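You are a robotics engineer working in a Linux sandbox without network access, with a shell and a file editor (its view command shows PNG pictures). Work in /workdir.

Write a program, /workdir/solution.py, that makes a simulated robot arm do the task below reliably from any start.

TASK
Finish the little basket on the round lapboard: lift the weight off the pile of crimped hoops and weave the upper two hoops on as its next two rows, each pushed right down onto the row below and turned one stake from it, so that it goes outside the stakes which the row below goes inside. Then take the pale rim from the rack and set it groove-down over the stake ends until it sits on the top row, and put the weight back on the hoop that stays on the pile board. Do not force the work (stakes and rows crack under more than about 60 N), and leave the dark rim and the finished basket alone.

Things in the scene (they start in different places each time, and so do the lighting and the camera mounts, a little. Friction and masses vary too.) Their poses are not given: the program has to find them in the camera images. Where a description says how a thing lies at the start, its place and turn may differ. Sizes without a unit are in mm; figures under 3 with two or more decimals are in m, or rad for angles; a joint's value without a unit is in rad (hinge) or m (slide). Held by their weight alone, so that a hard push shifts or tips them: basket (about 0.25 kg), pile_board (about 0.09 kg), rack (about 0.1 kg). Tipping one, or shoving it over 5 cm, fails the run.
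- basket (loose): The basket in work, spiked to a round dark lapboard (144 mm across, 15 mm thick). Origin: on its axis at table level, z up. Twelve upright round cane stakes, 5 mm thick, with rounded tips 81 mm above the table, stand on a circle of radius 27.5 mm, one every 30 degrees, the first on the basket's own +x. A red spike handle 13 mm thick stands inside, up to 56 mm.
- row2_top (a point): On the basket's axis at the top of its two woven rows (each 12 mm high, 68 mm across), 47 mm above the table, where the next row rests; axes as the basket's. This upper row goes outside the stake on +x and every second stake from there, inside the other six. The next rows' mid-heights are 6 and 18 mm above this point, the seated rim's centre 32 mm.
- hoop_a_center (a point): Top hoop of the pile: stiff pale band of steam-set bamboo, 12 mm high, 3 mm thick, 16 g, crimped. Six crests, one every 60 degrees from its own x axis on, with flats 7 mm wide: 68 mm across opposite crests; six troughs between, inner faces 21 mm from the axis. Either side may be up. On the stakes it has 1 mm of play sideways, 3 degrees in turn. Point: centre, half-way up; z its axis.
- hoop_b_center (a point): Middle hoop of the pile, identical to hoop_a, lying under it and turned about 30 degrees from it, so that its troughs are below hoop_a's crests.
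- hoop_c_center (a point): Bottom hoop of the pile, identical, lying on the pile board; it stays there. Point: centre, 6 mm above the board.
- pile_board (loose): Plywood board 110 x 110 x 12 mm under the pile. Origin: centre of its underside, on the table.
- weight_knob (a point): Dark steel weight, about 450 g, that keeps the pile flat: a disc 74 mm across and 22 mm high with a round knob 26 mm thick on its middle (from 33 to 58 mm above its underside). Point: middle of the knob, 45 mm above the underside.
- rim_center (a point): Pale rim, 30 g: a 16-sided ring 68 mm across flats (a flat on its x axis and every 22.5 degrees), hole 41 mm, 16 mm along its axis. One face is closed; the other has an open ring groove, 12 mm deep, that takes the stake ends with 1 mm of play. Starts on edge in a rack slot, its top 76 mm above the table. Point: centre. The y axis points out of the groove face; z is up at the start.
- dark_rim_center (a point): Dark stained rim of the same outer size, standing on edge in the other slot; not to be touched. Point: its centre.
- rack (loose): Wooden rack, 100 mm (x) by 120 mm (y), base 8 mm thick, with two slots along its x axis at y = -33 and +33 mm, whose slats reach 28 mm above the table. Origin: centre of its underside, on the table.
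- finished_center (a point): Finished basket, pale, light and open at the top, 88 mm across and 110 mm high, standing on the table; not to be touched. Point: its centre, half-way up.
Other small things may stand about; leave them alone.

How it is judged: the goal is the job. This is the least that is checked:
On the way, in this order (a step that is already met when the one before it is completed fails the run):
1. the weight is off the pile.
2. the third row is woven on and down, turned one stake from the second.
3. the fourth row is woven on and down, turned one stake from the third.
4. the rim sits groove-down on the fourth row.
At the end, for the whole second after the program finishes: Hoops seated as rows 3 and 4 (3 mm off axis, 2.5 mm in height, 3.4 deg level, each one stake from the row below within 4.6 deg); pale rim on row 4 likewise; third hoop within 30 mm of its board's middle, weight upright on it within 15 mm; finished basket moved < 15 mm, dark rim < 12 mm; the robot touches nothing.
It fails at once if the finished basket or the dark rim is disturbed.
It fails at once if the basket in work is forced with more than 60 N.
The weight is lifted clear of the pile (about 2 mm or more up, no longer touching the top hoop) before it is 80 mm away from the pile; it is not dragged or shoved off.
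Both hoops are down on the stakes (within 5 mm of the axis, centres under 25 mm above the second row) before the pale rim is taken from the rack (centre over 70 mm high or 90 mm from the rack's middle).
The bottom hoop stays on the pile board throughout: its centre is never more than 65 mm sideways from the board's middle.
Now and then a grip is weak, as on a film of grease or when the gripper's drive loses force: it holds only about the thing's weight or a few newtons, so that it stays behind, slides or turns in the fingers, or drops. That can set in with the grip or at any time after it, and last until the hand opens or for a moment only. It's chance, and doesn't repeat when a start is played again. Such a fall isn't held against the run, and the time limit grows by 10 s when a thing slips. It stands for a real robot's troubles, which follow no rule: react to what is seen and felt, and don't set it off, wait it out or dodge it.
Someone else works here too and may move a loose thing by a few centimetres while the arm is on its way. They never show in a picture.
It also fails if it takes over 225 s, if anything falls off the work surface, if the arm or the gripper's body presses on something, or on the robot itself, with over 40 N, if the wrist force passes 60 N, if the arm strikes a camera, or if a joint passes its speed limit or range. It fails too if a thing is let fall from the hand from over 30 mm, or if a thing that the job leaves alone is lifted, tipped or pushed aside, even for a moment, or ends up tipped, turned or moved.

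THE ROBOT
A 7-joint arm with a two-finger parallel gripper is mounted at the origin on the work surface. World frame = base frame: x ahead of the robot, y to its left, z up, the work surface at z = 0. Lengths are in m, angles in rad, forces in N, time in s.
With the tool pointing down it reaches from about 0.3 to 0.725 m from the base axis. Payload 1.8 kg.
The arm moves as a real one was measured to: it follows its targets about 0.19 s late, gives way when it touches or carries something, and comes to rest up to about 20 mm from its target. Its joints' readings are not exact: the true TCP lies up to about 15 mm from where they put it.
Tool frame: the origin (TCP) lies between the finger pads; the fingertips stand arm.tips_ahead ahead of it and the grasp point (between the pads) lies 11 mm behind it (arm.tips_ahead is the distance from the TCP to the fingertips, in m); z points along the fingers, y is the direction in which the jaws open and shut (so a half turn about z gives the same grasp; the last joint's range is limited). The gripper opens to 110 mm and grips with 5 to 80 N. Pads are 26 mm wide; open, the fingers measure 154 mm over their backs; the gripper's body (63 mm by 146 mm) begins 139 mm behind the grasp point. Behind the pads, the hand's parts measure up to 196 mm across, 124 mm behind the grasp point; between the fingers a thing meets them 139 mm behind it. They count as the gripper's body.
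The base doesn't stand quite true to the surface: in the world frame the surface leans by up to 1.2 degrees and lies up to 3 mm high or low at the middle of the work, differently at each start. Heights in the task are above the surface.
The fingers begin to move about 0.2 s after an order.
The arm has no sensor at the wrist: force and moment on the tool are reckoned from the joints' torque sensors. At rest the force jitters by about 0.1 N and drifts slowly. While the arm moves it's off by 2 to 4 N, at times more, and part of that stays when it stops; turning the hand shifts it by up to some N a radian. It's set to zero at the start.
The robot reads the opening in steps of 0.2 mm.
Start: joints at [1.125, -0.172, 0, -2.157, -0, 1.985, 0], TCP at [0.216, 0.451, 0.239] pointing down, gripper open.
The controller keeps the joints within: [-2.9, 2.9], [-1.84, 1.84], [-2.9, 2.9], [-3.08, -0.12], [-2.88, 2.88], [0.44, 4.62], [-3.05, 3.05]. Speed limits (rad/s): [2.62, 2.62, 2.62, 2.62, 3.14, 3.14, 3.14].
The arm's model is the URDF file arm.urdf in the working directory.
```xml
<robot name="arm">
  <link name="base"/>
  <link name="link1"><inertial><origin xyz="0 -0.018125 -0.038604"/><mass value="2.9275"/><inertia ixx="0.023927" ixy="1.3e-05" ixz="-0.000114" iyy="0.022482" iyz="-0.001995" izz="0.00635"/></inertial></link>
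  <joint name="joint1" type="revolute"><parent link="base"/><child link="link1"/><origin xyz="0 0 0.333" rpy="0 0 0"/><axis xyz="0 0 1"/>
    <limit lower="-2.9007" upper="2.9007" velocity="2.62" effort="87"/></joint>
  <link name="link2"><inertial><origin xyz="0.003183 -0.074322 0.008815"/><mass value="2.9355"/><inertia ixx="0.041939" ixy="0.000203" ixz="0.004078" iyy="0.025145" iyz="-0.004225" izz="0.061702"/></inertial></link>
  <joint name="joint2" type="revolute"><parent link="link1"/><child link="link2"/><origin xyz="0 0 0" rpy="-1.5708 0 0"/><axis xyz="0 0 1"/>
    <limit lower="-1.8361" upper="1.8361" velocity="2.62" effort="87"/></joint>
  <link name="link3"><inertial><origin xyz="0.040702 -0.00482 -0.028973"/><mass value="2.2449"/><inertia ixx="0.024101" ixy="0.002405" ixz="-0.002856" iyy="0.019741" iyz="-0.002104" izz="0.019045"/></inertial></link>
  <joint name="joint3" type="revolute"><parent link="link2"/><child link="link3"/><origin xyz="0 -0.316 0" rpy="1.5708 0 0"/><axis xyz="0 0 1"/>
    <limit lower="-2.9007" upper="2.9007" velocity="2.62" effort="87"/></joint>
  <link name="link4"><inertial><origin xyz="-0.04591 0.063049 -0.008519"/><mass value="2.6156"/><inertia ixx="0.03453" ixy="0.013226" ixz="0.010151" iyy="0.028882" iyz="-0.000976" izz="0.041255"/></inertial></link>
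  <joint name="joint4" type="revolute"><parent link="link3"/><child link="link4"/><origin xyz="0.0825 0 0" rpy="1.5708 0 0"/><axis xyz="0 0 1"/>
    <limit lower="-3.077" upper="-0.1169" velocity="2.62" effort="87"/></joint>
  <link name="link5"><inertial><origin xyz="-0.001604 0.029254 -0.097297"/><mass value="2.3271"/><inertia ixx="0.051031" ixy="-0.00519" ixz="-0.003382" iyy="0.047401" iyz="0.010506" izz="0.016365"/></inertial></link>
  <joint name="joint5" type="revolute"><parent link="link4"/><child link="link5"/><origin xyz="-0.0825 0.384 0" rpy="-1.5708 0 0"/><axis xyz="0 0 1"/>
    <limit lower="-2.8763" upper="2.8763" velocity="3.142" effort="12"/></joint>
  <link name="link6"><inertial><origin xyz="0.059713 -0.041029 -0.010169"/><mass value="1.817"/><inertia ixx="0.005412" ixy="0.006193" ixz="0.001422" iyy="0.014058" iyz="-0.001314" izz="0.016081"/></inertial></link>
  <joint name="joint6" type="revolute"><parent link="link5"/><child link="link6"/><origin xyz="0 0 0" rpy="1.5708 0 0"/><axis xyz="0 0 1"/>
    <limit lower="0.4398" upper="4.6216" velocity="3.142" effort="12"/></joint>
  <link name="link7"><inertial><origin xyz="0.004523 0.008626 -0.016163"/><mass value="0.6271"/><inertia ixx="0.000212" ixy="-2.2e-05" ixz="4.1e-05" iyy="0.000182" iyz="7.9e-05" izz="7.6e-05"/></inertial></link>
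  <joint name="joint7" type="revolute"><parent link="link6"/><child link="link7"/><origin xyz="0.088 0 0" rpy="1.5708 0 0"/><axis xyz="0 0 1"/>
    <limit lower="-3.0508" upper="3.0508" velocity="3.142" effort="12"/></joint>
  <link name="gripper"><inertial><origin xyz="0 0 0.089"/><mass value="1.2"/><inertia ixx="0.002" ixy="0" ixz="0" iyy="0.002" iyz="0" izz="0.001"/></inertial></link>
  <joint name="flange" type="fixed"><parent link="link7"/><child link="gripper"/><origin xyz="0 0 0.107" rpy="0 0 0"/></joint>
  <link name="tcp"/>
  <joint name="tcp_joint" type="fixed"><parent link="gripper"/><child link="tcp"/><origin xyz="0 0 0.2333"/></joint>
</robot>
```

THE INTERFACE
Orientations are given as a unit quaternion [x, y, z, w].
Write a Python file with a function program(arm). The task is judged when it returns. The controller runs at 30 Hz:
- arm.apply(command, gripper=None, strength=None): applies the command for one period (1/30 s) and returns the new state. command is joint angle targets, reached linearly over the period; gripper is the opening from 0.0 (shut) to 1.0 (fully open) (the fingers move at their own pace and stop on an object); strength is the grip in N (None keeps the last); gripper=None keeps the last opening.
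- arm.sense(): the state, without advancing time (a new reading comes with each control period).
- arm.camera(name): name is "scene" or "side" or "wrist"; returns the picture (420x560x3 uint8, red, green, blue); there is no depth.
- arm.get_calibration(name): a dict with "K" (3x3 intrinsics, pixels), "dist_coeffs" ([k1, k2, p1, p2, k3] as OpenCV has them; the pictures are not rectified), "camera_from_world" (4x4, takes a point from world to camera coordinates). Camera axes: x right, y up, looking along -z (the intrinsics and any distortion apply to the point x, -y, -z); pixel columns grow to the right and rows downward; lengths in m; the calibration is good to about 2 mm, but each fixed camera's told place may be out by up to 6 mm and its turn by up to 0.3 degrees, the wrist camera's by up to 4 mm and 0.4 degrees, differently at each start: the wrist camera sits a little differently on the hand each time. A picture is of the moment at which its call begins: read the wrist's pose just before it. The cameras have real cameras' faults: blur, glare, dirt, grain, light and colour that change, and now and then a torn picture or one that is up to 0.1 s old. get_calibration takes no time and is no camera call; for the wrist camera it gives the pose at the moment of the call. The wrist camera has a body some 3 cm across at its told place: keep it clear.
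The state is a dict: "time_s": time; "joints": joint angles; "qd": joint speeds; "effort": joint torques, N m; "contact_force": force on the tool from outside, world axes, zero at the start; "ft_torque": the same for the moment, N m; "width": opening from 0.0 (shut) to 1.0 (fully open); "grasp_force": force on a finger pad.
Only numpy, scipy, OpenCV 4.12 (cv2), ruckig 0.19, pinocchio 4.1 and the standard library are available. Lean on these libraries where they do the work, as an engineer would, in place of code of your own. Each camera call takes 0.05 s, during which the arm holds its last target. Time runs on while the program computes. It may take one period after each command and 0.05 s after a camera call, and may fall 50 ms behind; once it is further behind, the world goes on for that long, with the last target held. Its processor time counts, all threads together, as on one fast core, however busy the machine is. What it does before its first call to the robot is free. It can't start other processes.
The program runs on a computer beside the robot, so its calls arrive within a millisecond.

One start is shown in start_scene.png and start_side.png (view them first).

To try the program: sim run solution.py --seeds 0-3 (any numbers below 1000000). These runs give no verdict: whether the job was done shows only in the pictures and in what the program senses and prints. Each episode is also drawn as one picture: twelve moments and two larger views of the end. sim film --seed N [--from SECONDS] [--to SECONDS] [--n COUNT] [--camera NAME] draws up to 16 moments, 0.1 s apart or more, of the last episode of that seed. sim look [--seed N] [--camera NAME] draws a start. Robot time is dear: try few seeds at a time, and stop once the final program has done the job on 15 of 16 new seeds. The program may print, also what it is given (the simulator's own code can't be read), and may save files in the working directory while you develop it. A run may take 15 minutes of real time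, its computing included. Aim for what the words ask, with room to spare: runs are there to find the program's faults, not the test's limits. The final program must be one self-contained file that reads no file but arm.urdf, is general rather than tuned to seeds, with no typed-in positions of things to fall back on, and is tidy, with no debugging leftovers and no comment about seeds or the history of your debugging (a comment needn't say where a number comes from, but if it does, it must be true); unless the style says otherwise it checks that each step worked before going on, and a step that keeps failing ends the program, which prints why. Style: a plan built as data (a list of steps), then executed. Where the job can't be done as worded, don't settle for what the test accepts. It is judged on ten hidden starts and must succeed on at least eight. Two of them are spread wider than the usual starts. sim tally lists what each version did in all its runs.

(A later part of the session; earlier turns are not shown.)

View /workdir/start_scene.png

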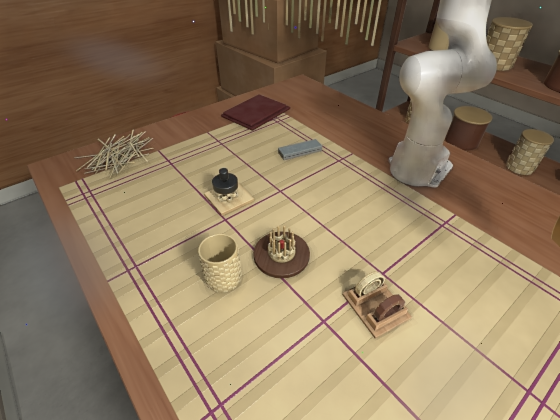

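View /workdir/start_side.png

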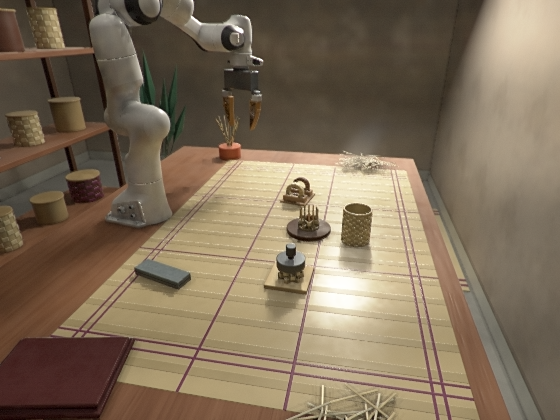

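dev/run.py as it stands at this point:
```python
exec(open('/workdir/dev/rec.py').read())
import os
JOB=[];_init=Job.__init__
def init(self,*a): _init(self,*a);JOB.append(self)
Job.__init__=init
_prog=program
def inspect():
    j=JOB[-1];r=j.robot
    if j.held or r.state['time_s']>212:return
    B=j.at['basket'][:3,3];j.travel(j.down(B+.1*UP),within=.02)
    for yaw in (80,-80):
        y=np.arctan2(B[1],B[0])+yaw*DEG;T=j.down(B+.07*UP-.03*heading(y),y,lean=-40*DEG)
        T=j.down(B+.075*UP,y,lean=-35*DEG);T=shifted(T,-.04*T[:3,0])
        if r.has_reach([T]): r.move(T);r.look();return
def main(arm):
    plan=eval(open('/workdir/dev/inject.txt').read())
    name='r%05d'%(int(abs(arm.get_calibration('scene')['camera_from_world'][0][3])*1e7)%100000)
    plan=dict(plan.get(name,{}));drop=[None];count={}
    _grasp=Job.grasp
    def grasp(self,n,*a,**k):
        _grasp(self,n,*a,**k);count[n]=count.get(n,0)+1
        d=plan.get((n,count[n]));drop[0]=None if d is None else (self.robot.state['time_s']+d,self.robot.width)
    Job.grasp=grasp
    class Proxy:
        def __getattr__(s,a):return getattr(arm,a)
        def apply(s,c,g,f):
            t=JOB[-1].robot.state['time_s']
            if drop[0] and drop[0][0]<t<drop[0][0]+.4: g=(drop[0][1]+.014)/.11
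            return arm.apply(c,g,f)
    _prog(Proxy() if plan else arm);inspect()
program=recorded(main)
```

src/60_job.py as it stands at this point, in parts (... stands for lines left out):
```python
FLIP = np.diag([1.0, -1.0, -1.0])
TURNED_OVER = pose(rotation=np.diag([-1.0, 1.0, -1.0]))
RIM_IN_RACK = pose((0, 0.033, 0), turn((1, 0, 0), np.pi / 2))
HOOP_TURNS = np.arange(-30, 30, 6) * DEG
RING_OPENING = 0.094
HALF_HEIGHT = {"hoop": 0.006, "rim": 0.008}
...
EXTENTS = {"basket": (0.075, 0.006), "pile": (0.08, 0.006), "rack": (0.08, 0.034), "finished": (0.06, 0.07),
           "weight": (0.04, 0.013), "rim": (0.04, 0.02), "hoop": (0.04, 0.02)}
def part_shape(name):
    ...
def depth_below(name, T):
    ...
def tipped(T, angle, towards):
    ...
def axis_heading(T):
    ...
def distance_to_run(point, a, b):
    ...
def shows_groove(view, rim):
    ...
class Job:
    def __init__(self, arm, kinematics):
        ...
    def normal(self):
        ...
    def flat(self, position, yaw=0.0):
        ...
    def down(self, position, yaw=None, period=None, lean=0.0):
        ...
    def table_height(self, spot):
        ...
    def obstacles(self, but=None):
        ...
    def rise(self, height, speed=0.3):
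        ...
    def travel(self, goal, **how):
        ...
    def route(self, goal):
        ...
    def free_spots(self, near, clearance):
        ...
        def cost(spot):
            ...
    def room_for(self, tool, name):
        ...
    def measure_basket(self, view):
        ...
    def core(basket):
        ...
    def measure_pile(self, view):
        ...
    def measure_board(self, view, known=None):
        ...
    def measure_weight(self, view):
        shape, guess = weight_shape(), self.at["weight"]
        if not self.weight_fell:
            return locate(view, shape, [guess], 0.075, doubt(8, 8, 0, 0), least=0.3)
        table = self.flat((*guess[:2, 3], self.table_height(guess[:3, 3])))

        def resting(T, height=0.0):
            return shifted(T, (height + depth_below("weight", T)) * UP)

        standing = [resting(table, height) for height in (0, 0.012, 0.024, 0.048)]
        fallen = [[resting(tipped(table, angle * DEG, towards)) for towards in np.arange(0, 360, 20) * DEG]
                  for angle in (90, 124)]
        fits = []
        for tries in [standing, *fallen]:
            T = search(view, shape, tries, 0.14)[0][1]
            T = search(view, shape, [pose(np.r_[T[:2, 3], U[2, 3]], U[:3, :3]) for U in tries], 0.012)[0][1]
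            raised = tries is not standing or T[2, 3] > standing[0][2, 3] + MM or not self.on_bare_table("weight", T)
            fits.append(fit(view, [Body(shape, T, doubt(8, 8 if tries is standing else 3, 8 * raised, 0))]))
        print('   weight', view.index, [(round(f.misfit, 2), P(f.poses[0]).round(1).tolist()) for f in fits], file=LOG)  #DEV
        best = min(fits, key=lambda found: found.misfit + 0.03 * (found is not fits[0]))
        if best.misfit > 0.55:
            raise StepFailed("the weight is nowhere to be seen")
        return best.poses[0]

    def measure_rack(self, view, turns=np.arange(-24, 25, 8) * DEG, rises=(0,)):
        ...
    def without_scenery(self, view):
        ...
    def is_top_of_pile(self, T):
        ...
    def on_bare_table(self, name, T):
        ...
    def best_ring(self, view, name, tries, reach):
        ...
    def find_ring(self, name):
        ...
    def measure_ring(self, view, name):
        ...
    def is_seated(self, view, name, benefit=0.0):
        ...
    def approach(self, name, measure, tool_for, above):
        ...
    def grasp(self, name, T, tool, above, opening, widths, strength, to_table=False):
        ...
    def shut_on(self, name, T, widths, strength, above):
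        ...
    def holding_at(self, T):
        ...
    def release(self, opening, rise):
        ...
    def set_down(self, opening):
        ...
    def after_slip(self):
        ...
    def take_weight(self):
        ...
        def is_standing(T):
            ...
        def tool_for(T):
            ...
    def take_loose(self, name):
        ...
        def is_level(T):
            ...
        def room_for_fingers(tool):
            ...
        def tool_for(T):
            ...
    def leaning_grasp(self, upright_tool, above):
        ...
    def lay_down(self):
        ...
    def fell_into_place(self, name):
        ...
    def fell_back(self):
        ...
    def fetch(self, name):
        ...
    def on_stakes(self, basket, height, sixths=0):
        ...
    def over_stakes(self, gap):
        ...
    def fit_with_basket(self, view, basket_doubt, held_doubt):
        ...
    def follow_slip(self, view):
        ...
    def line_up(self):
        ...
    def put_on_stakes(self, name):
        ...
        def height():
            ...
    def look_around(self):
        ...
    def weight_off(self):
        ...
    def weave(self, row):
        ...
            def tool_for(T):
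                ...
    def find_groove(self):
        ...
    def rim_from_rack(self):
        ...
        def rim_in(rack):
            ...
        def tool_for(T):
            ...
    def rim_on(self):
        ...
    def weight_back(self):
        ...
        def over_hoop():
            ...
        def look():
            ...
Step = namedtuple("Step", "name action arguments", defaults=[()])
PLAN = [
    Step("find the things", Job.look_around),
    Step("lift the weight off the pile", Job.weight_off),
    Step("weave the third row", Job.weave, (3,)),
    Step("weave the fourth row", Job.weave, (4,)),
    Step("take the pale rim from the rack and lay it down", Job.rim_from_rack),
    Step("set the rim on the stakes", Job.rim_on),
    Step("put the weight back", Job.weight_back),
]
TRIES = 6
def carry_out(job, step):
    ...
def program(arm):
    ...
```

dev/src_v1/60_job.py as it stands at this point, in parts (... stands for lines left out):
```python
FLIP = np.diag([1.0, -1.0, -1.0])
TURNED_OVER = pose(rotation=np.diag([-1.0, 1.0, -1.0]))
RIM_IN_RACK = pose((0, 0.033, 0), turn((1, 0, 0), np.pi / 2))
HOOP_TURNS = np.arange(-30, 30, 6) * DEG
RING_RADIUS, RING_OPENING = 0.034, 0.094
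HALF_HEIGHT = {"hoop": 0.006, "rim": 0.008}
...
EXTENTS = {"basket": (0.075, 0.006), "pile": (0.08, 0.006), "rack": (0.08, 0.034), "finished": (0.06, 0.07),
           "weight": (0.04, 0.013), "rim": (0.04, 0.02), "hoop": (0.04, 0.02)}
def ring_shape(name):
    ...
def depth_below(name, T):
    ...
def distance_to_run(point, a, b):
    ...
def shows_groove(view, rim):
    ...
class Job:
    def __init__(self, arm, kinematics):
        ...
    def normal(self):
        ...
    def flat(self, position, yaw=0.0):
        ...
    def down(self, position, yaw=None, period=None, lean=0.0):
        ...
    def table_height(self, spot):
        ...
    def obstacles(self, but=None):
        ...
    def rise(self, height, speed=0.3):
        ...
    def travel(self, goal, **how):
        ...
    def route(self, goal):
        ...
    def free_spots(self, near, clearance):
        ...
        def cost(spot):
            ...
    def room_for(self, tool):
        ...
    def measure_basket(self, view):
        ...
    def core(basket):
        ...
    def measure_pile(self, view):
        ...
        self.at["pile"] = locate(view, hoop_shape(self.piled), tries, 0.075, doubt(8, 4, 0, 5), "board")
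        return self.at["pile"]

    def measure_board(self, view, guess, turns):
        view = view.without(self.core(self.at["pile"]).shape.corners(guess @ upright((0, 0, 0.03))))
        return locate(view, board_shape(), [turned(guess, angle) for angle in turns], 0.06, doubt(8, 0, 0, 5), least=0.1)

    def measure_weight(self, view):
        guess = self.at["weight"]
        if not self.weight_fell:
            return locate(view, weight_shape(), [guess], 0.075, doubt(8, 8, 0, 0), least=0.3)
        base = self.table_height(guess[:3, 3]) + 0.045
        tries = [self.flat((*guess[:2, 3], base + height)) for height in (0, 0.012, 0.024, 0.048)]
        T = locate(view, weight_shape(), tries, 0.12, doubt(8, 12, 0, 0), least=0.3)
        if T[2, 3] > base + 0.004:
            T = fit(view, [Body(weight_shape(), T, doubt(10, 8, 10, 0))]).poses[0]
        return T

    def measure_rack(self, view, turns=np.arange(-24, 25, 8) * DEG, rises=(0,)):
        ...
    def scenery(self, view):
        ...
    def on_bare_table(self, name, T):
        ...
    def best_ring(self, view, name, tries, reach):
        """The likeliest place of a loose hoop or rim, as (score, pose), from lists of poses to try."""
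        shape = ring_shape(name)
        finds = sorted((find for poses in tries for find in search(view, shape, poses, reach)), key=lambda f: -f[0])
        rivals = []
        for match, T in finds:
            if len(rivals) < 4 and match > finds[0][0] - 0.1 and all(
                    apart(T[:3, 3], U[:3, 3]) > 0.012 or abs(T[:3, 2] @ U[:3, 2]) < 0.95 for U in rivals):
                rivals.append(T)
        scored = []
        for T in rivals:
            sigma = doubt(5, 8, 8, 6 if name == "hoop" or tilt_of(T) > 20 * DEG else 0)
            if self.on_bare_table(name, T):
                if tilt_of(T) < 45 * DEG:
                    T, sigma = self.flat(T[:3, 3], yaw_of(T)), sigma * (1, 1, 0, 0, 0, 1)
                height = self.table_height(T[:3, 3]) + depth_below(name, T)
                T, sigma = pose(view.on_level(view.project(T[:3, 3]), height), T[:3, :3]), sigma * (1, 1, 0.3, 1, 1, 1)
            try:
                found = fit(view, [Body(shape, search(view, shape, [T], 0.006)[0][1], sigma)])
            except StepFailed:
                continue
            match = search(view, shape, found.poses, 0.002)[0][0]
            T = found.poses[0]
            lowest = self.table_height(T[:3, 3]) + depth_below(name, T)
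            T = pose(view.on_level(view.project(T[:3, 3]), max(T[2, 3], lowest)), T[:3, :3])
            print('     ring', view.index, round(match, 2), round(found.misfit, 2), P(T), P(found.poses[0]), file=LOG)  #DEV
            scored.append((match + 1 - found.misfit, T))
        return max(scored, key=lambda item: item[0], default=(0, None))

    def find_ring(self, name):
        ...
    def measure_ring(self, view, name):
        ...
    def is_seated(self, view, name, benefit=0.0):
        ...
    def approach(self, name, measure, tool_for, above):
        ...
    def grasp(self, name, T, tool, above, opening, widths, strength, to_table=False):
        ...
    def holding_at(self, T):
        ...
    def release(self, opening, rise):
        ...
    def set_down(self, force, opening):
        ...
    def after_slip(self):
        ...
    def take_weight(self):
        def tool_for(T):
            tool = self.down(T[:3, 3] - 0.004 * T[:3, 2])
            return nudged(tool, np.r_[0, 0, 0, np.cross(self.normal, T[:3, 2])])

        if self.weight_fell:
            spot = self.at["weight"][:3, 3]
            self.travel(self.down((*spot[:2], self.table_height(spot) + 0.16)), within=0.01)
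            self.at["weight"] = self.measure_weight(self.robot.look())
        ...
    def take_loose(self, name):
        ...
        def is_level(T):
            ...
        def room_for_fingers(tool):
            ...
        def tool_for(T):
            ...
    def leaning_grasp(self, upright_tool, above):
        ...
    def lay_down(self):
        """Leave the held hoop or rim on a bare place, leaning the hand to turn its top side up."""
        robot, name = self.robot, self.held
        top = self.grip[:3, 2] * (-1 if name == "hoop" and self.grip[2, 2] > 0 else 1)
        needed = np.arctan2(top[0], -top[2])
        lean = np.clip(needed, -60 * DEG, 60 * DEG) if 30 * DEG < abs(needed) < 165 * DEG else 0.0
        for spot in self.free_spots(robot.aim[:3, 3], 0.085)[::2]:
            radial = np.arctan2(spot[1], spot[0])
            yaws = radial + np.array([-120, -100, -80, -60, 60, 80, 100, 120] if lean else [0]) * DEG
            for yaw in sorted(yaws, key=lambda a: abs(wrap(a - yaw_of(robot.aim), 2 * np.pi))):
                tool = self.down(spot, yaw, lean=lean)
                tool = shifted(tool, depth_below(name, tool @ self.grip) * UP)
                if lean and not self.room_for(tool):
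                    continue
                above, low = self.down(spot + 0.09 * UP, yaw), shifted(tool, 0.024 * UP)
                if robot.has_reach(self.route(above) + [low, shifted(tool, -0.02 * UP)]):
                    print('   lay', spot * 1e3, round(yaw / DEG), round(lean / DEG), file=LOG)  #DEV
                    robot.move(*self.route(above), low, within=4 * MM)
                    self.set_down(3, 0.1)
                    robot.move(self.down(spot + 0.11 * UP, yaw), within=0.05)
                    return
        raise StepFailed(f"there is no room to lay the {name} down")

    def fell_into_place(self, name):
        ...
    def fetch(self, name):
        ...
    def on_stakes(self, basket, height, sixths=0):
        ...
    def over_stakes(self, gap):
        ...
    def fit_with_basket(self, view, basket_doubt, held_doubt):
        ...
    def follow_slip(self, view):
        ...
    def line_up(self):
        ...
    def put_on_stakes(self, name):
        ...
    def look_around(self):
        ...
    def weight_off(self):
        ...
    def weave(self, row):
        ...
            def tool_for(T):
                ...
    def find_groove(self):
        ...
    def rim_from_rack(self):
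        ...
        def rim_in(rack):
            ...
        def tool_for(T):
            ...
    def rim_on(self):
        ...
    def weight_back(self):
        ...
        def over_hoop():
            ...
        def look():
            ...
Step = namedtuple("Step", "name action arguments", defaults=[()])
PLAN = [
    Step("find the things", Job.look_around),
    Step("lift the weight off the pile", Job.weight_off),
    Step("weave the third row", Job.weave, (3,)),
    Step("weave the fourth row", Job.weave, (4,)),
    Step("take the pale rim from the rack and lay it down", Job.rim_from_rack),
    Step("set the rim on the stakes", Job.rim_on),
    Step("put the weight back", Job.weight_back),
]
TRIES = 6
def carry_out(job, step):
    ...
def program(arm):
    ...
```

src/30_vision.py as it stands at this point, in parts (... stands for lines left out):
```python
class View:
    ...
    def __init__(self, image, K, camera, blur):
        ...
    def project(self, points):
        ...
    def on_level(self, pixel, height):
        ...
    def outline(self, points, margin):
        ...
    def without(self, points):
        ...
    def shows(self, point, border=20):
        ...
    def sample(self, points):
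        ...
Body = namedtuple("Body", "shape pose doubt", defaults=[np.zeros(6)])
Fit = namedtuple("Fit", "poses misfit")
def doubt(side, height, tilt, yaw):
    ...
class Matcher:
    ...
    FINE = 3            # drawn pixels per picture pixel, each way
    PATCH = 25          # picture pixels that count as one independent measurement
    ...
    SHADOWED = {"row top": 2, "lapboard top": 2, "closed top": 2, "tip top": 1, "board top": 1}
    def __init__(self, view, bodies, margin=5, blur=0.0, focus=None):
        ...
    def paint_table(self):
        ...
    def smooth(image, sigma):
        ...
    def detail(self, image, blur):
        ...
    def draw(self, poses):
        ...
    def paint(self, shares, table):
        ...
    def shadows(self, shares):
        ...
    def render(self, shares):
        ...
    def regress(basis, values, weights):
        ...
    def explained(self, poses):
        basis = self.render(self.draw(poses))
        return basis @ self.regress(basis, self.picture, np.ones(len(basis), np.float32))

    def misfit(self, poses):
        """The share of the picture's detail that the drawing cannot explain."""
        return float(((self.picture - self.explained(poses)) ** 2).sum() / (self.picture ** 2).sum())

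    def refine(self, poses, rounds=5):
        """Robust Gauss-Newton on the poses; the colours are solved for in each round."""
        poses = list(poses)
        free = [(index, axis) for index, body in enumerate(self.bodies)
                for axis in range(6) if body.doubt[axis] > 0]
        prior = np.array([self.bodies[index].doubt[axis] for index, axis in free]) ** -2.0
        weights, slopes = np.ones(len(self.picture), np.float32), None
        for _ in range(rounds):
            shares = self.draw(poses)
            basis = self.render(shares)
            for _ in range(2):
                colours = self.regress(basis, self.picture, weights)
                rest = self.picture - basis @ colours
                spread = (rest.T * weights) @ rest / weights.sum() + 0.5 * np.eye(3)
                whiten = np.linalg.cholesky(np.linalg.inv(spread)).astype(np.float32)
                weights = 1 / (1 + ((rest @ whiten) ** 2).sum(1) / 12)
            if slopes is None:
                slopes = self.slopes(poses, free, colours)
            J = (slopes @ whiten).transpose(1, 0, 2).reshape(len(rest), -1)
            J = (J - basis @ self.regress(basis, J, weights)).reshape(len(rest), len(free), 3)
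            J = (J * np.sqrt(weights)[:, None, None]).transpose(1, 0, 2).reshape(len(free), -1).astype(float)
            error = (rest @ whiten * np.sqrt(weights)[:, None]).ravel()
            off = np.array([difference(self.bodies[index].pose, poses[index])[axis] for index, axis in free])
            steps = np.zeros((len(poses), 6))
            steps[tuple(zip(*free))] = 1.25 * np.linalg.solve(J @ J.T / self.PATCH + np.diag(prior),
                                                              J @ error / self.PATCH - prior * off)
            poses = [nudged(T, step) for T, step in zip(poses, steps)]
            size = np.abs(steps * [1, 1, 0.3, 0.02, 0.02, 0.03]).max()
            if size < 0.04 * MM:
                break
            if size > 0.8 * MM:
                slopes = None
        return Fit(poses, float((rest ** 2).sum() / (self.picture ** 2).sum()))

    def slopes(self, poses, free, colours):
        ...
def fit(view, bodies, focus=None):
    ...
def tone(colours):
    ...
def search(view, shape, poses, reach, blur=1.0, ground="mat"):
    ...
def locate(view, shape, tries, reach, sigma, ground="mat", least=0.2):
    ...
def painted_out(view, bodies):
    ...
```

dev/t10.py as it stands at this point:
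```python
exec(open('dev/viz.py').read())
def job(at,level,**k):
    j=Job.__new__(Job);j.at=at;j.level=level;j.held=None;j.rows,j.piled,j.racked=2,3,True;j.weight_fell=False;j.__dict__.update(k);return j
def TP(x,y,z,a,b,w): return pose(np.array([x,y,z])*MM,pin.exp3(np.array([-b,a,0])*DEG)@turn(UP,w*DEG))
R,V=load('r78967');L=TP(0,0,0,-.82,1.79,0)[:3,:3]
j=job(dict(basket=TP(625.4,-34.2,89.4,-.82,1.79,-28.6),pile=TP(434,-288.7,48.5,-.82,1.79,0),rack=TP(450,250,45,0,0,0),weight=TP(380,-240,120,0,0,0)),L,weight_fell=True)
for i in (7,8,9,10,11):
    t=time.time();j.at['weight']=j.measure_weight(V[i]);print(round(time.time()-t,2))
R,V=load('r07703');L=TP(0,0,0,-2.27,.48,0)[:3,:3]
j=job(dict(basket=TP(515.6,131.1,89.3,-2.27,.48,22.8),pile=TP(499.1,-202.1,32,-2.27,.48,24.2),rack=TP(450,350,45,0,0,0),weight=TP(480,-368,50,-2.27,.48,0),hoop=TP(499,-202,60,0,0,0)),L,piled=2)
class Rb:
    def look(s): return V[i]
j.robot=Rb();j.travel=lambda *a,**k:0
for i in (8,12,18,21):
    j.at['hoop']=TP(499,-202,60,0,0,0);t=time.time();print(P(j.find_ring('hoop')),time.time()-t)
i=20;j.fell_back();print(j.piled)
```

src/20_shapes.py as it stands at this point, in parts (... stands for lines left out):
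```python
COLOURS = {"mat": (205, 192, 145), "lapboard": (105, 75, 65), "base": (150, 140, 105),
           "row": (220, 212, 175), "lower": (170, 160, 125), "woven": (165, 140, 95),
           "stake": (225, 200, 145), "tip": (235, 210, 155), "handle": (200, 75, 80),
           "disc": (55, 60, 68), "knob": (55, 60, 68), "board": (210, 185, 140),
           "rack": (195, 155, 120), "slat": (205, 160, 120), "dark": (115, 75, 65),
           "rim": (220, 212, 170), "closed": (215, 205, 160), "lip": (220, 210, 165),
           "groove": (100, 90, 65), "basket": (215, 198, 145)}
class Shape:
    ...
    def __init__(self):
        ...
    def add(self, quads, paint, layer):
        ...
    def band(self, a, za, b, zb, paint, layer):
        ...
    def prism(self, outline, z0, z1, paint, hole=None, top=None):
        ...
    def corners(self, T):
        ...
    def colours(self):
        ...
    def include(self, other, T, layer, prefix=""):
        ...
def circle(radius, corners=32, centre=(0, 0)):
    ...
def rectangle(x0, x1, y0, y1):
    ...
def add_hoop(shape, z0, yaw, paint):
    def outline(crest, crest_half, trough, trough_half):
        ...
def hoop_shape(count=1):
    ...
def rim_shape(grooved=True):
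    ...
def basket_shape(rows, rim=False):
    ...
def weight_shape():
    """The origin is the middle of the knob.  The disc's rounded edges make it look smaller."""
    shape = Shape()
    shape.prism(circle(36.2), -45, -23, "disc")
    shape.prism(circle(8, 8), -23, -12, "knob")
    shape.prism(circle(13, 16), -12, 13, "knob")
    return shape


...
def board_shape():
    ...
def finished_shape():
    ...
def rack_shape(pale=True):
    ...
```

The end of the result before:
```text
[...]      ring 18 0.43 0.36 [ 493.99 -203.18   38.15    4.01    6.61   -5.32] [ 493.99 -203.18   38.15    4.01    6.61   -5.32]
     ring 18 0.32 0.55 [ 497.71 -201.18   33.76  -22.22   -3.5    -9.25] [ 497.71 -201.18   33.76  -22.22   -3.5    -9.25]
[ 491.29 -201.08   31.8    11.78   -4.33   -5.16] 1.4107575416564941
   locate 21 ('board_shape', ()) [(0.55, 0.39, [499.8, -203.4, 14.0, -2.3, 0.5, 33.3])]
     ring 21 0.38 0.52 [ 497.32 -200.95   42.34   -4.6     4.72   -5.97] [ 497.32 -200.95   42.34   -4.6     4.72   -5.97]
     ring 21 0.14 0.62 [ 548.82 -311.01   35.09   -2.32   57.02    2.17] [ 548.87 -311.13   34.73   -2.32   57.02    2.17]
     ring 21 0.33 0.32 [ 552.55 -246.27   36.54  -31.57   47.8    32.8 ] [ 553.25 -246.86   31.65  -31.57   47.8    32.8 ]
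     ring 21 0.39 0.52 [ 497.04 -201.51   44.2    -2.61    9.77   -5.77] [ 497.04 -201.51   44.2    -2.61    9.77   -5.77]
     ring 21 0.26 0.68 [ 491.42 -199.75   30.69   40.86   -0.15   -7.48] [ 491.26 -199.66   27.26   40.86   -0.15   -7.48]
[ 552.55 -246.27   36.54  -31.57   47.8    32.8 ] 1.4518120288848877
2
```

```bash
cd /workdir; python - <<'E'
p='src/60_job.py';s=open(p).read()
def rep(a,b,n=1):
    global s
    assert s.count(a)==n,(a,s.count(a));s=s.replace(a,b)
def between(a,b,new):
    global s
    i=s.index(a);j=s.index(b,i);s=s[:i]+new+s[j:]
between('        standing = [resting','        print(\'   weight\'','''        T = search(view, shape, [resting(table, height) for height in (0, 0.012, 0.024, 0.048)], 0.14)[0][1]
        propped = not self.on_bare_table("weight", T)
        fits = [fit(view, [Body(shape, T, doubt(8, 10, 8 * propped, 0))])]
        if fits[0].misfit > 0.28:
            table[:2, 3] = T[:2, 3]
            for angle in (90, 124):     # on the edge of its disc; on that edge and the knob
                tries = [resting(tipped(table, angle * DEG, way * DEG)) for way in range(0, 360, 15)]
                finds = [search(view, shape, [U], 0.008)[0][1] for _, U in search(view, shape, tries, 0.06)[:8]]
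                finds.sort(key=lambda U: Matcher(view, [Body(shape, U)], blur=1.5).misfit([U]))
                fits += [fit(view, [Body(shape, U, doubt(8, 3, 0, 12))]) for U in finds[:2]]
''')
rep("found.misfit + 0.03 * (found is not fits[0]))","found.misfit + 0.05 * (found is not fits[0]))")
rep('''            match = search(view, shape, found.poses, 0.002)[0][0]
''','''            match = search(view, shape, found.poses, 0.002)[0][0]
            strength = Matcher(view, [Body(shape, found.poses[0])]).strength(found.poses)
''')
rep("round(found.misfit, 2), P(T), P(found.poses[0])","round(found.misfit, 2), round(strength, 2), P(T)")
open(p,'w').write(s)
p='src/30_vision.py';s=open(p).read()
rep('''    def refine(''','''    def strength(self, poses):
        """How much detail the drawing explains, per square centimetre at the first body's distance."""
        pixel = np.linalg.norm(poses[0][:3, 3] - self.view.camera[:3, 3]) / self.view.K[0, 0]
        return float(np.sqrt((self.explained(poses) ** 2).sum()) * pixel)

    def refine(''')
open(p,'w').write(s)
E
sed -i 's/^i=20;j.fell_back/j.at["hoop"]=TP(499,-202,60,0,0,0);i=20;j.fell_back/' dev/t10.py
cat >> dev/t10.py <<'E'
R,V=load('r49568');L=TP(0,0,0,.71,1.14,0)[:3,:3]
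j=job(dict(basket=TP(577.6,-27.4,85.2,.71,1.14,-20.2),pile=TP(501.4,-367.9,34,.71,1.14,38.6),rack=TP(469,272,45,0,0,-165),weight=TP(337,-418,50,.71,1.14,0)),L,piled=2)
j.robot=Rb();j.travel=lambda *a,**k:0
i=8;j.at['hoop']=TP(505,-300,60,0,0,0);print(P(j.find_ring('hoop')))
i=21;j.at['rim']=TP(384,112,20,0,0,0);j.racked=False;print(P(j.find_ring('rim')))
E
python dev/t10.py | cut -c1-330;  grep ring dev/data/r17086.txt
```

```text
   weight 7 [(0.51, [285.8, -181.6, 51.2, -0.8, 1.8, 0.0]), (0.3, [299.5, -208.5, 42.8, 21.8, -53.0, 21.2]), (0.29, [298.6, -208.5, 40.9, 21.6, -53.0, 21.6]), (0.52, [285.8, -205.7, 19.7, 1.2, -48.5, 9.6]), (0.54, [285.2, -205.4, 19.6, 0.4, -48.5, 0.8])]
0.81
   weight 8 [(0.65, [288.3, -178.4, 57.3, -0.8, 1.8, 0.0]), (0.49, [294.6, -203.2, 39.5, 14.3, -55.5, 13.9]), (0.57, [309.1, -181.0, 40.9, 55.2, 15.4, -73.2]), (0.52, [287.2, -202.0, 20.5, 0.8, -48.5, 1.2]), (0.78, [257.7, -173.2, 24.4, -40.4, 23.3, 106.2])]
1.05
   weight 9 [(0.5, [285.5, -179.4, 49.6, -0.8, 1.8, 0.0]), (0.44, [292.8, -204.4, 38.8, 12.8, -55.8, 12.4]), (0.64, [274.3, -193.7, 42.2, -56.8, 7.3, 87.3]), (0.68, [258.1, -173.4, 23.8, -39.8, 24.3, 104.8]), (0.56, [286.4, -205.3, 19.2, 0.8, -48.5, 1.2])]
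0.77
   weight 10 [(0.65, [288.0, -179.8, 59.4, -0.8, 1.8, 0.0]), (0.43, [295.0, -204.4, 40.7, 14.1, -55.5, 13.8]), (0.57, [309.0, -180.9, 39.7, 55.0, 16.0, -72.5]), (0.5, [286.1, -202.0, 19.4, 0.3, -48.5, 0.6]), (0.57, [292.6, -198.4, 23.5, 9.6, -47.6, 19.7])]
0.97
   weight 11 [(0.5, [285.9, -179.4, 47.4, -0.8, 1.8, 0.0]), (0.45, [293.8, -204.2, 40.3, 14.6, -55.4, 14.2]), (0.65, [273.3, -192.3, 42.9, -56.4, 10.1, 84.5]), (0.68, [258.5, -173.6, 24.8, -39.7, 24.4, 104.6]), (0.55, [286.1, -205.2, 19.2, 0.7, -48.5, 1.1])]
0.8
   locate 8 ('board_shape', ()) [(0.55, 0.38, [499.6, -203.3, 14.0, -2.3, 0.5, 33.2])]
     ring 8 0.38 0.44 1.58 [ 496.68 -201.62   40.88   -4.76    3.12   -5.69]
     ring 8 0.16 0.48 0.5 [ 517.86 -252.99   42.19  -28.92   49.21   28.25]
     ring 8 0.16 0.64 0.15 [ 550.61 -312.35   35.42   -3.24   56.76    2.9 ]
     ring 8 0.39 0.45 1.55 [ 496.8  -202.1    43.63   -5.98    7.33   -5.17]
     ring 8 0.41 0.46 1.54 [ 495.34 -201.65   39.27    5.59    4.67   -5.87]
[ 495.34 -201.65   39.27    5.59    4.67   -5.87] 1.7245235443115234
   locate 12 ('board_shape', ()) [(0.56, 0.36, [497.5, -204.2, 14.0, -2.3, 0.5, 33.2])]
     ring 12 0.34 0.42 1.58 [ 494.06 -202.42   41.24   -0.83   -0.66   -5.98]
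     ring 12 0.19 0.78 0.48 [ 554.74 -262.73   13.04   -7.45    4.04    0.68]
     ring 12 0.16 0.76 0.85 [ 543.78 -221.2    14.35   -9.5     4.28  -33.54]
     ring 12 0.38 0.74 0.78 [ 497.79 -232.95   36.06    8.61   56.41   -9.61]
     ring 12 0.31 0.39 0.82 [ 558.63 -250.52   35.86  -31.43   43.31   -9.09]
     ring 12 0.21 0.71 0.35 [ 498.36 -286.59   36.32   -0.91   52.84  -15.28]
     ring 12 0.31 0.41 1.64 [ 491.2  -196.76   26.33    8.36  -15.46   -4.59]
[ 558.63 -250.52   35.86  -31.43   43.31   -9.09] 1.6766281127929688
   locate 18 ('board_shape', ()) [(0.54, 0.39, [498.4, -203.9, 14.0, -2.3, 0.5, 33.3])]
     ring 18 0.42 0.33 1.75 [ 494.98 -202.75   42.43    1.11    0.39   -5.79]
     ring 18 0.41 0.32 1.81 [ 491.29 -201.08   31.8    11.78   -4.33   -5.16]
     ring 18 0.4 0.32 1.76 [ 493.41 -201.32   40.33    9.08  -13.34   -5.49]
     ring 18 0.43 0.36 1.73 [ 493.99 -203.18   38.15    4.01    6.61   -5.32]
     ring 18 0.32 0.55 1.44 [ 497.71 -201.18   33.76  -22.22   -3.5    -9.25]
[ 491.29 -201.08   31.8    11.78   -4.33   -5.16] 1.5325636863708496
   locate 21 ('board_shape', ()) [(0.55, 0.39, [499.8, -203.4, 14.0, -2.3, 0.5, 33.3])]
     ring 21 0.38 0.52 1.47 [ 497.32 -200.95   42.34   -4.6     4.72   -5.97]
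     ring 21 0.14 0.62 0.15 [ 548.82 -311.01   35.09   -2.32   57.02    2.17]
     ring 21 0.33 0.32 0.74 [ 552.55 -246.27   36.54  -31.57   47.8    32.8 ]
     ring 21 0.39 0.52 1.43 [ 497.04 -201.51   44.2    -2.61    9.77   -5.77]
     ring 21 0.26 0.68 1.11 [ 491.42 -199.75   30.69   40.86   -0.15   -7.48]
[ 552.55 -246.27   36.54  -31.57   47.8    32.8 ] 1.6681172847747803
   locate 20 ('hoop_shape', (3,)) [(0.53, 0.38, [497.1, -200.1, 44.1, -2.3, 0.5, -5.5])]
3
   locate 8 ('board_shape', ()) [(0.32, 0.44, [501.3, -369.2, 16.0, 0.7, 1.1, 97.2]), (0.11, 0.73, [465.7, -371.9, 16.0, 0.7, 1.2, 90.4])]
     ring 8 0.55 0.28 1.84 [ 510.6  -277.88   18.37   -0.46    3.97   14.86]
     ring 8 0.58 0.29 1.85 [ 510.87 -278.35   19.97    2.54   16.93   14.1 ]
     ring 8 0.63 0.29 1.86 [ 510.48 -277.58   21.08   17.08    8.75   12.47]
[ 510.48 -277.58   21.08   17.08    8.75   12.47]
     ring 21 0.65 0.19 1.8 [396.52 108.72  12.33   0.71   1.14  -0.01]
[396.52 108.72  12.33   0.71   1.14  -0.01]
     ring 9 0.44 0.34 [443.11 -67.66  13.01  -0.95   1.27 -19.16] [443.11 -67.66  13.01  -0.95   1.27 -19.16]
     ring 9 0.44 0.3 [443.17 -67.8   13.05  -0.67   1.44 -19.  ] [443.17 -67.8   13.05  -0.67   1.44 -19.  ]
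     ring 10 0.39 0.35 [442.39 -65.35  13.02  -0.98   1.25 -18.94] [442.39 -65.35  13.02  -0.98   1.25 -18.94]
     ring 21 0.64 0.25 [ 513.36 -260.83   17.32   -0.98    1.25    0.01] [ 513.36 -260.83   17.32   -0.98    1.25    0.01]
     ring 22 0.58 0.35 [ 514.44 -259.16   17.3    -0.98    1.25    0.01] [ 514.44 -259.16   17.3    -0.98    1.25    0.01]
     ring 24 0.64 0.18 [457.63 -62.75  17.18  -0.98   1.25   0.01] [457.63 -62.75  17.18  -0.98   1.25   0.01]
     ring 25 0.49 0.42 [456.24 -60.45  17.17  -0.98   1.25   0.01] [456.24 -60.45  17.17  -0.98   1.25   0.01]
```

```bash
cd /workdir; sed -i 's/doubt(8, 3, 0, 12))\]) for U/doubt(8, 4, 10, 12))]) for U/; s/scored.append((match + 1 - found.misfit, T))/scored.append((match + 1 - found.misfit + 0.35 * min(strength - 1.5, 0.2), T))/' src/60_job.py; cat > dev/t11.py <<'E'
exec(open('dev/t10.py').read().split("for i in (7,8")[0])
S=[]
for i in (7,8,9,10):
    T=j.at['weight']=j.measure_weight(V[i]);print(tilt_of(T)/DEG,axis_heading(T)/DEG,carry(T,np.array([0,0,-.034]))*1e3);S.append(show(Matcher(V[i],[Body(weight_shape(),T)],12),[T],300))
cv2.imwrite('m.png',np.vstack(S))
E
python dev/t11.py | cut -c1-200
```

View /workdir/m.png

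```text
   weight 7 [(0.51, [285.8, -181.6, 51.2, -0.8, 1.8, 0.0]), (0.28, [297.7, -209.2, 41.8, 21.5, -52.8, 18.8]), (0.27, [297.8, -209.0, 41.6, 21.7, -52.7, 19.9]), (0.51, [287.4, -201.2, 23.4, 0.0, -45.1,
83.81591050519543 -67.62765336703998 [ 284.92 -177.71   37.95]
   weight 8 [(0.65, [288.6, -178.5, 56.2, -0.8, 1.8, 0.0]), (0.35, [295.5, -207.1, 45.2, 14.1, -54.1, 12.9]), (0.56, [308.9, -180.6, 38.6, 55.3, 14.7, -63.0]), (0.51, [287.7, -199.6, 20.7, 0.8, -46.5,
77.17637302417457 -75.35796808046071 [ 287.15 -174.99   37.63]
   weight 9 [(0.5, [286.2, -180.3, 51.8, -0.8, 1.8, 0.0]), (0.29, [293.8, -208.3, 44.1, 14.0, -53.2, 10.4]), (0.6, [270.4, -189.5, 44.4, -55.2, 9.1, 43.5]), (0.67, [258.5, -174.1, 23.3, -38.8, 23.3, 1
73.65810454596179 -75.25514461101162 [ 285.54 -176.79   34.52]
   weight 10 [(0.64, [287.6, -179.4, 56.1, -0.8, 1.8, 0.0]), (0.32, [294.8, -207.2, 42.3, 14.3, -54.3, 14.1]), (0.56, [309.7, -180.5, 40.6, 55.0, 16.0, -70.3]), (0.49, [286.7, -199.8, 19.0, 0.6, -46.5
78.55463282387782 -75.27721992339114 [ 286.32 -174.98   35.51]
```

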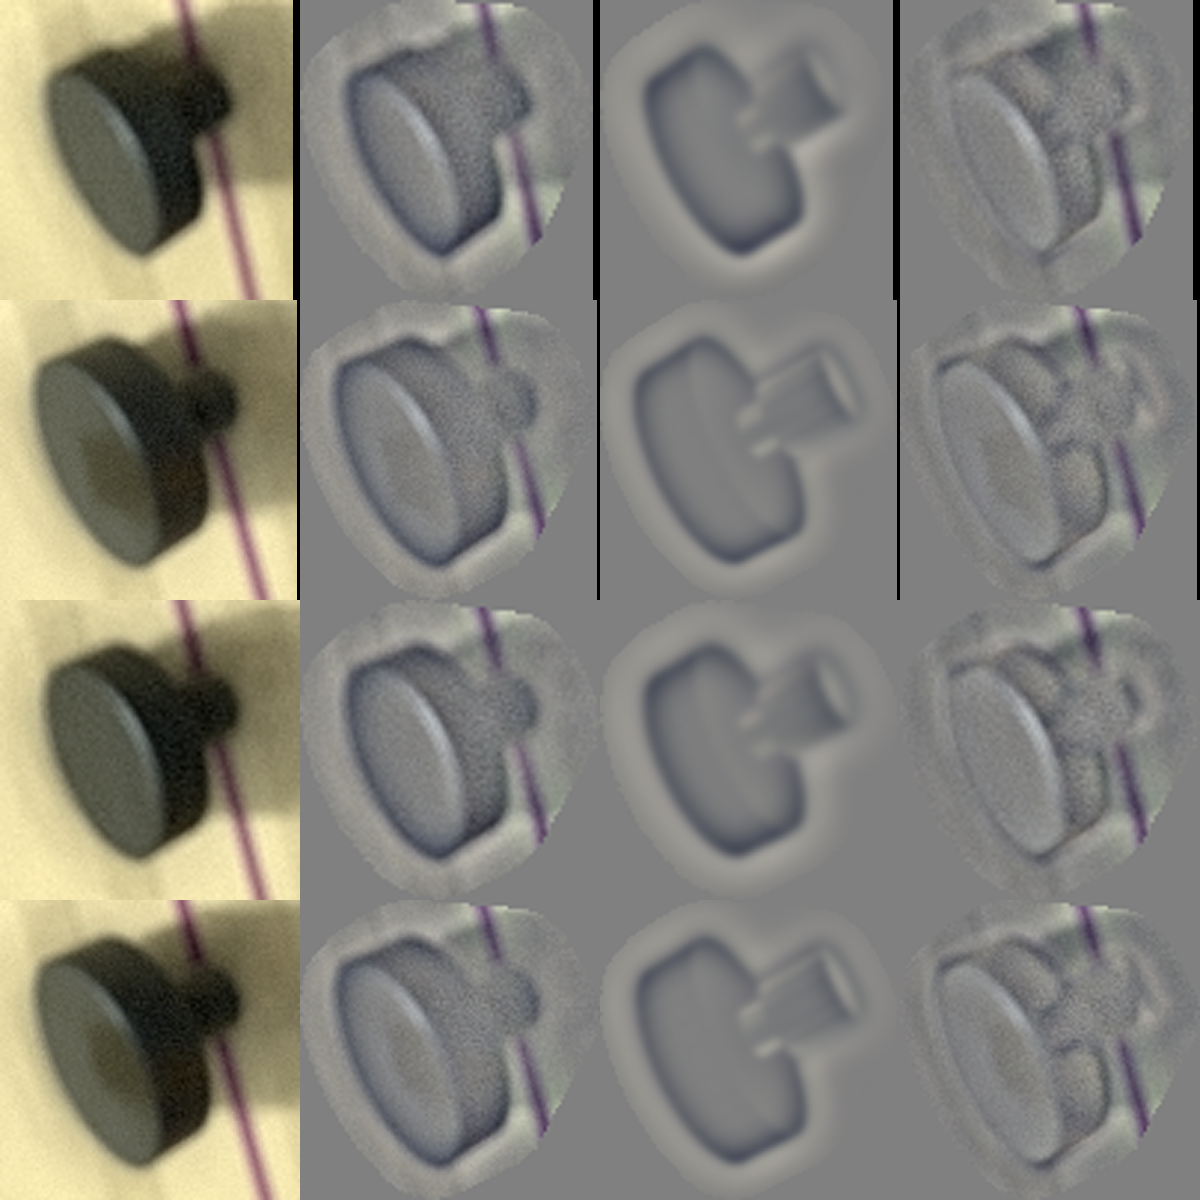

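```bash
cd /workdir; python - <<'E'
p='src/20_shapes.py';s=open(p).read()
s=s.replace('''    shape.prism(circle(13, 16), -12, 13, "knob")
''','''    shape.prism(circle(13, 16), -12, 13, "knob")
    shape.band(circle(0.1), -45, circle(36.2), -45, "disc under top", 20)
''');open(p,'w').write(s)
E
sed -i 's/doubt(8, 4, 10, 12))\]) for U/doubt(8, 3, 3, 12))]) for U/' src/60_job.py; python dev/t11.py | cut -c1-300
```

View /workdir/m.png

```text
   weight 7 [(0.51, [285.8, -181.6, 51.2, -0.8, 1.8, 0.0]), (0.28, [298.3, -208.9, 41.8, 22.0, -52.6, 19.9]), (0.38, [262.4, -177.9, 38.1, -55.5, 12.3, 108.9]), (0.2, [284.7, -203.8, 17.2, 1.9, -47.7, 2.8]), (0.2, [285.6, -203.6, 18.4, 3.7, -48.4, 13.3])]
123.5280361702747 -87.67654985381851 [ 283.6  -175.44   35.97]
   weight 8 [(0.76, [256.6, -338.1, 52.4, -0.8, 1.8, 0.0]), (0.68, [284.5, -318.4, 45.4, 41.4, 39.5, -43.4]), (0.53, [252.5, -318.8, 43.2, -55.5, 14.3, 69.7]), (0.57, [263.4, -370.8, 21.7, 7.4, -46.6, 18.5]), (0.58, [258.2, -370.8, 24.9, 0.2, -48.4, 1.8])]
88.45266904719266 165.53125834658138 [ 285.45 -327.25   42.29]
   weight 9 [(0.64, [279.7, -180.5, 39.7, -0.8, 1.8, 0.0]), (0.31, [293.1, -207.5, 42.5, 13.3, -54.2, 10.1]), (0.37, [294.9, -207.7, 43.8, 15.6, -53.3, 7.2]), (0.19, [286.9, -203.2, 18.5, 1.6, -47.3, 3.2]), (0.21, [287.1, -203.2, 17.6, 2.2, -47.3, 11.0])]
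124.35870032378514 -88.06514690780354 [ 285.95 -175.14   37.64]
   weight 10 [(0.64, [286.7, -179.3, 58.1, -0.8, 1.8, 0.0]), (0.33, [295.4, -207.1, 43.6, 14.3, -54.5, 11.8]), (0.51, [273.1, -185.2, 42.4, -57.2, 2.3, -158.4]), (0.19, [288.1, -200.8, 20.9, 2.3, -48.0, 2.7]), (0.2, [288.3, -200.8, 20.4, 3.1, -48.3, 12.3])]
122.9161792195004 -87.28388494262927 [ 286.76 -172.31   39.33]
```

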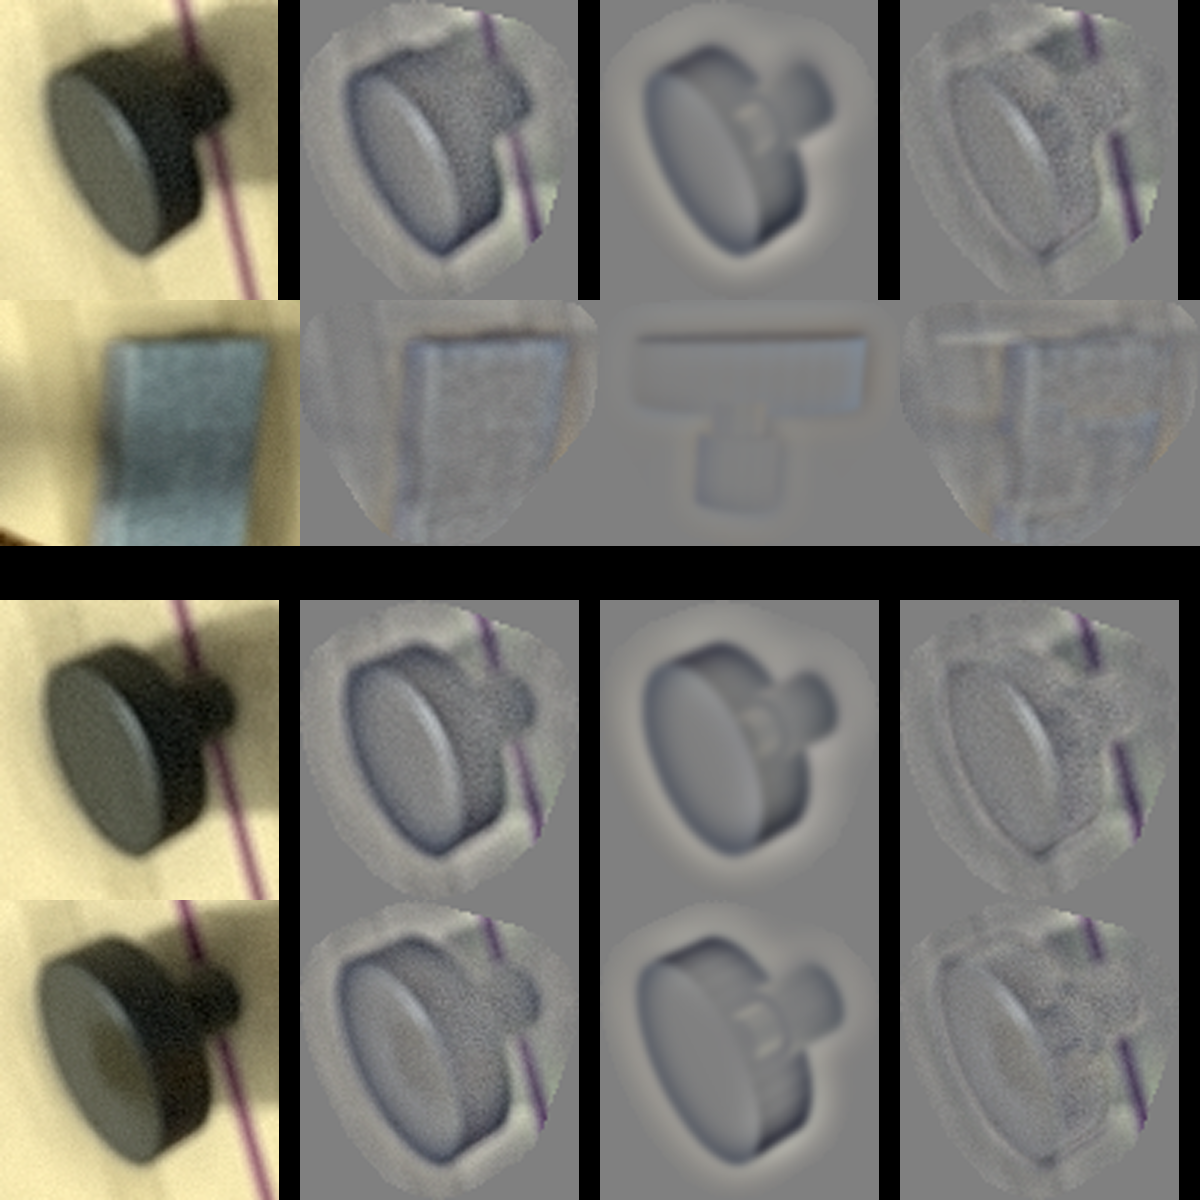

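```bash
cd /workdir; python - <<'E'
p='src/60_job.py';s=open(p).read()
def rep(a,b,n=1):
    global s
    assert s.count(a)==n,(a,s.count(a));s=s.replace(a,b)
rep("def measure_weight(self, view):","def measure_weight(self, view, reach=0.06):")
rep("0.048)], 0.14)[0][1]","0.048)], reach)[0][1]")
rep("            table[:2, 3] = T[:2, 3]\n","")
rep("search(view, shape, tries, 0.06)[:8]","search(view, shape, tries, reach)[:8]")
rep("best.misfit > 0.55","best.misfit > 0.45")
rep('''self.at["weight"] = self.measure_weight(self.robot.look())''','''self.at["weight"] = self.measure_weight(self.robot.look(), 0.15)''')
rep('''        lean = np.clip(needed, -60 * DEG, 60 * DEG) if''','''        most = (68 if abs(needed) > 110 * DEG else 60) * DEG
        lean = np.clip(needed, -most, most) if''')
open(p,'w').write(s)
E
sed -i 's/j.measure_weight(V\[i\])/j.measure_weight(V[i],.15 if i%2 else .06)/' dev/t11.py; python dev/t11.py | cut -c1-100
cat > dev/inject.txt <<'E'
{'r49568':{('hoop',1):0.3,('hoop',3):5.5,('rim',1):1.5},
 'r78967':{('weight',1):1.2,('rim',1):2.3},
 'r07703':{('hoop',1):0.9,('hoop',3):7.0,('rim',1):3.5}}
E
sim run dev/run.py --seeds 1,4,7
```

```text
   weight 7 [(0.51, [285.8, -181.6, 51.2, -0.8, 1.8, 0.0]), (0.28, [297.7, -208.9, 41.2, 22.0, -52.6
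123.52224079792744 -88.33696542696836 [ 283.85 -175.55   36.45]
   weight 8 [(0.64, [287.4, -178.4, 55.8, -0.8, 1.8, 0.0]), (0.36, [295.6, -207.0, 45.1, 13.9, -54.4
123.35755237319512 -87.35346201485534 [ 287.29 -172.26   39.9 ]
   weight 9 [(0.49, [286.1, -179.7, 50.0, -0.8, 1.8, 0.0]), (0.3, [294.2, -208.1, 45.0, 14.2, -53.7,
124.17627347108275 -87.86913522451141 [ 285.82 -175.12   37.12]
   weight 10 [(0.65, [288.4, -180.8, 66.1, -0.8, 1.8, 0.0]), (0.32, [295.4, -207.1, 43.8, 14.5, -54.
123.0628011518773 -87.41848265973917 [ 286.82 -172.35   39.36]
seed 1: ran (156.52 s, 14.22 s of it while the program computed)
  peaks (forces smoothed over 0.04 s; joint_speed as a share of its limit): {'wrist_N': 10.66, 'joint_speed': 0.5}
  printed:
      6.3 s  done: find the things
     18.9 s  done: lift the weight off the pile
     24.6 s  weave the third row: it slipped out of the fingers
     45.0 s  done: weave the third row
     57.1 s  weave the fourth row: it slipped out of the fingers
     81.0 s  done: weave the fourth row
     94.3 s  take the pale rim from the rack and lay it down: it slipped out of the fingers
    116.1 s  done: take the pale rim from the rack and lay it down
    135.4 s  done: set the rim on the stakes
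    150.5 s  done: put the weight back
    saved r49568
seed 4: stopped at 216.27 s: the program stopped with an error, or used up its computing time (216.27 s, 26.6 s of it while the program computed)
  peaks (forces smoothed over 0.04 s; joint_speed as a share of its limit): {'wrist_N': 11.65, 'joint_speed': 0.51}
  printed:
    Traceback (most recent call last):
      File "<string>", line 30, in program
    OSError: [Errno 27] File too large
      6.5 s  done: find the things
     14.8 s  lift the weight off the pile: it slipped out of the fingers
     32.1 s  lift the weight off the pile: the weight does not stay in one place
     64.5 s  done: lift the weight off the pile
     85.5 s  weave the third row: the hoop stuck 12 mm too high
     98.0 s  weave the third row: it tipped between the fingers
    117.8 s  done: weave the third row
    137.9 s  done: weave the fourth row
    152.4 s  take the pale rim from the rack and lay it down: it slipped out of the fingers
    157.1 s  done: take the pale rim from the rack and lay it down
    169.4 s  set the rim on the stakes: the rim is not where it was
    187.2 s  set the rim on the stakes: the rim is not where it was
    192.5 s  set the rim on the stakes: the rim is not where it was
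    198.5 s  set the rim on the stakes: cannot reach [ 0.37 -0.24  0.13]
    204.9 s  set the rim on the stakes: cannot reach [ 0.37 -0.24  0.13]
    216.3 s  set the rim on the stakes: the rim does not stay in one place
    giving up after 6 tries: set the rim on the stakes
    saved r78967
seed 7: ran (128.42 s, 11.32 s of it while the program computed)
  peaks (forces smoothed over 0.04 s; joint_speed as a share of its limit): {'wrist_N': 10.44, 'joint_speed': 0.4}
  printed:
      6.0 s  done: find the things
     18.8 s  done: lift the weight off the pile
     25.1 s  weave the third row: it slipped out of the fingers
     46.3 s  done: weave the third row
     60.2 s  weave the fourth row: it slipped out of the fingers
     67.0 s  done: weave the fourth row
     82.0 s  take the pale rim from the rack and lay it down: it slipped out of the fingers
     87.4 s  done: take the pale rim from the rack and lay it down
    106.8 s  done: set the rim on the stakes
    122.4 s  done: put the weight back
    saved r07703
seed 1 drawn, picture: /workdir/pics/film_40_1.png
seed 4 drawn, picture: /workdir/pics/film_40_4.png
seed 7 drawn, picture: /workdir/pics/film_40_7.png
3 run
```

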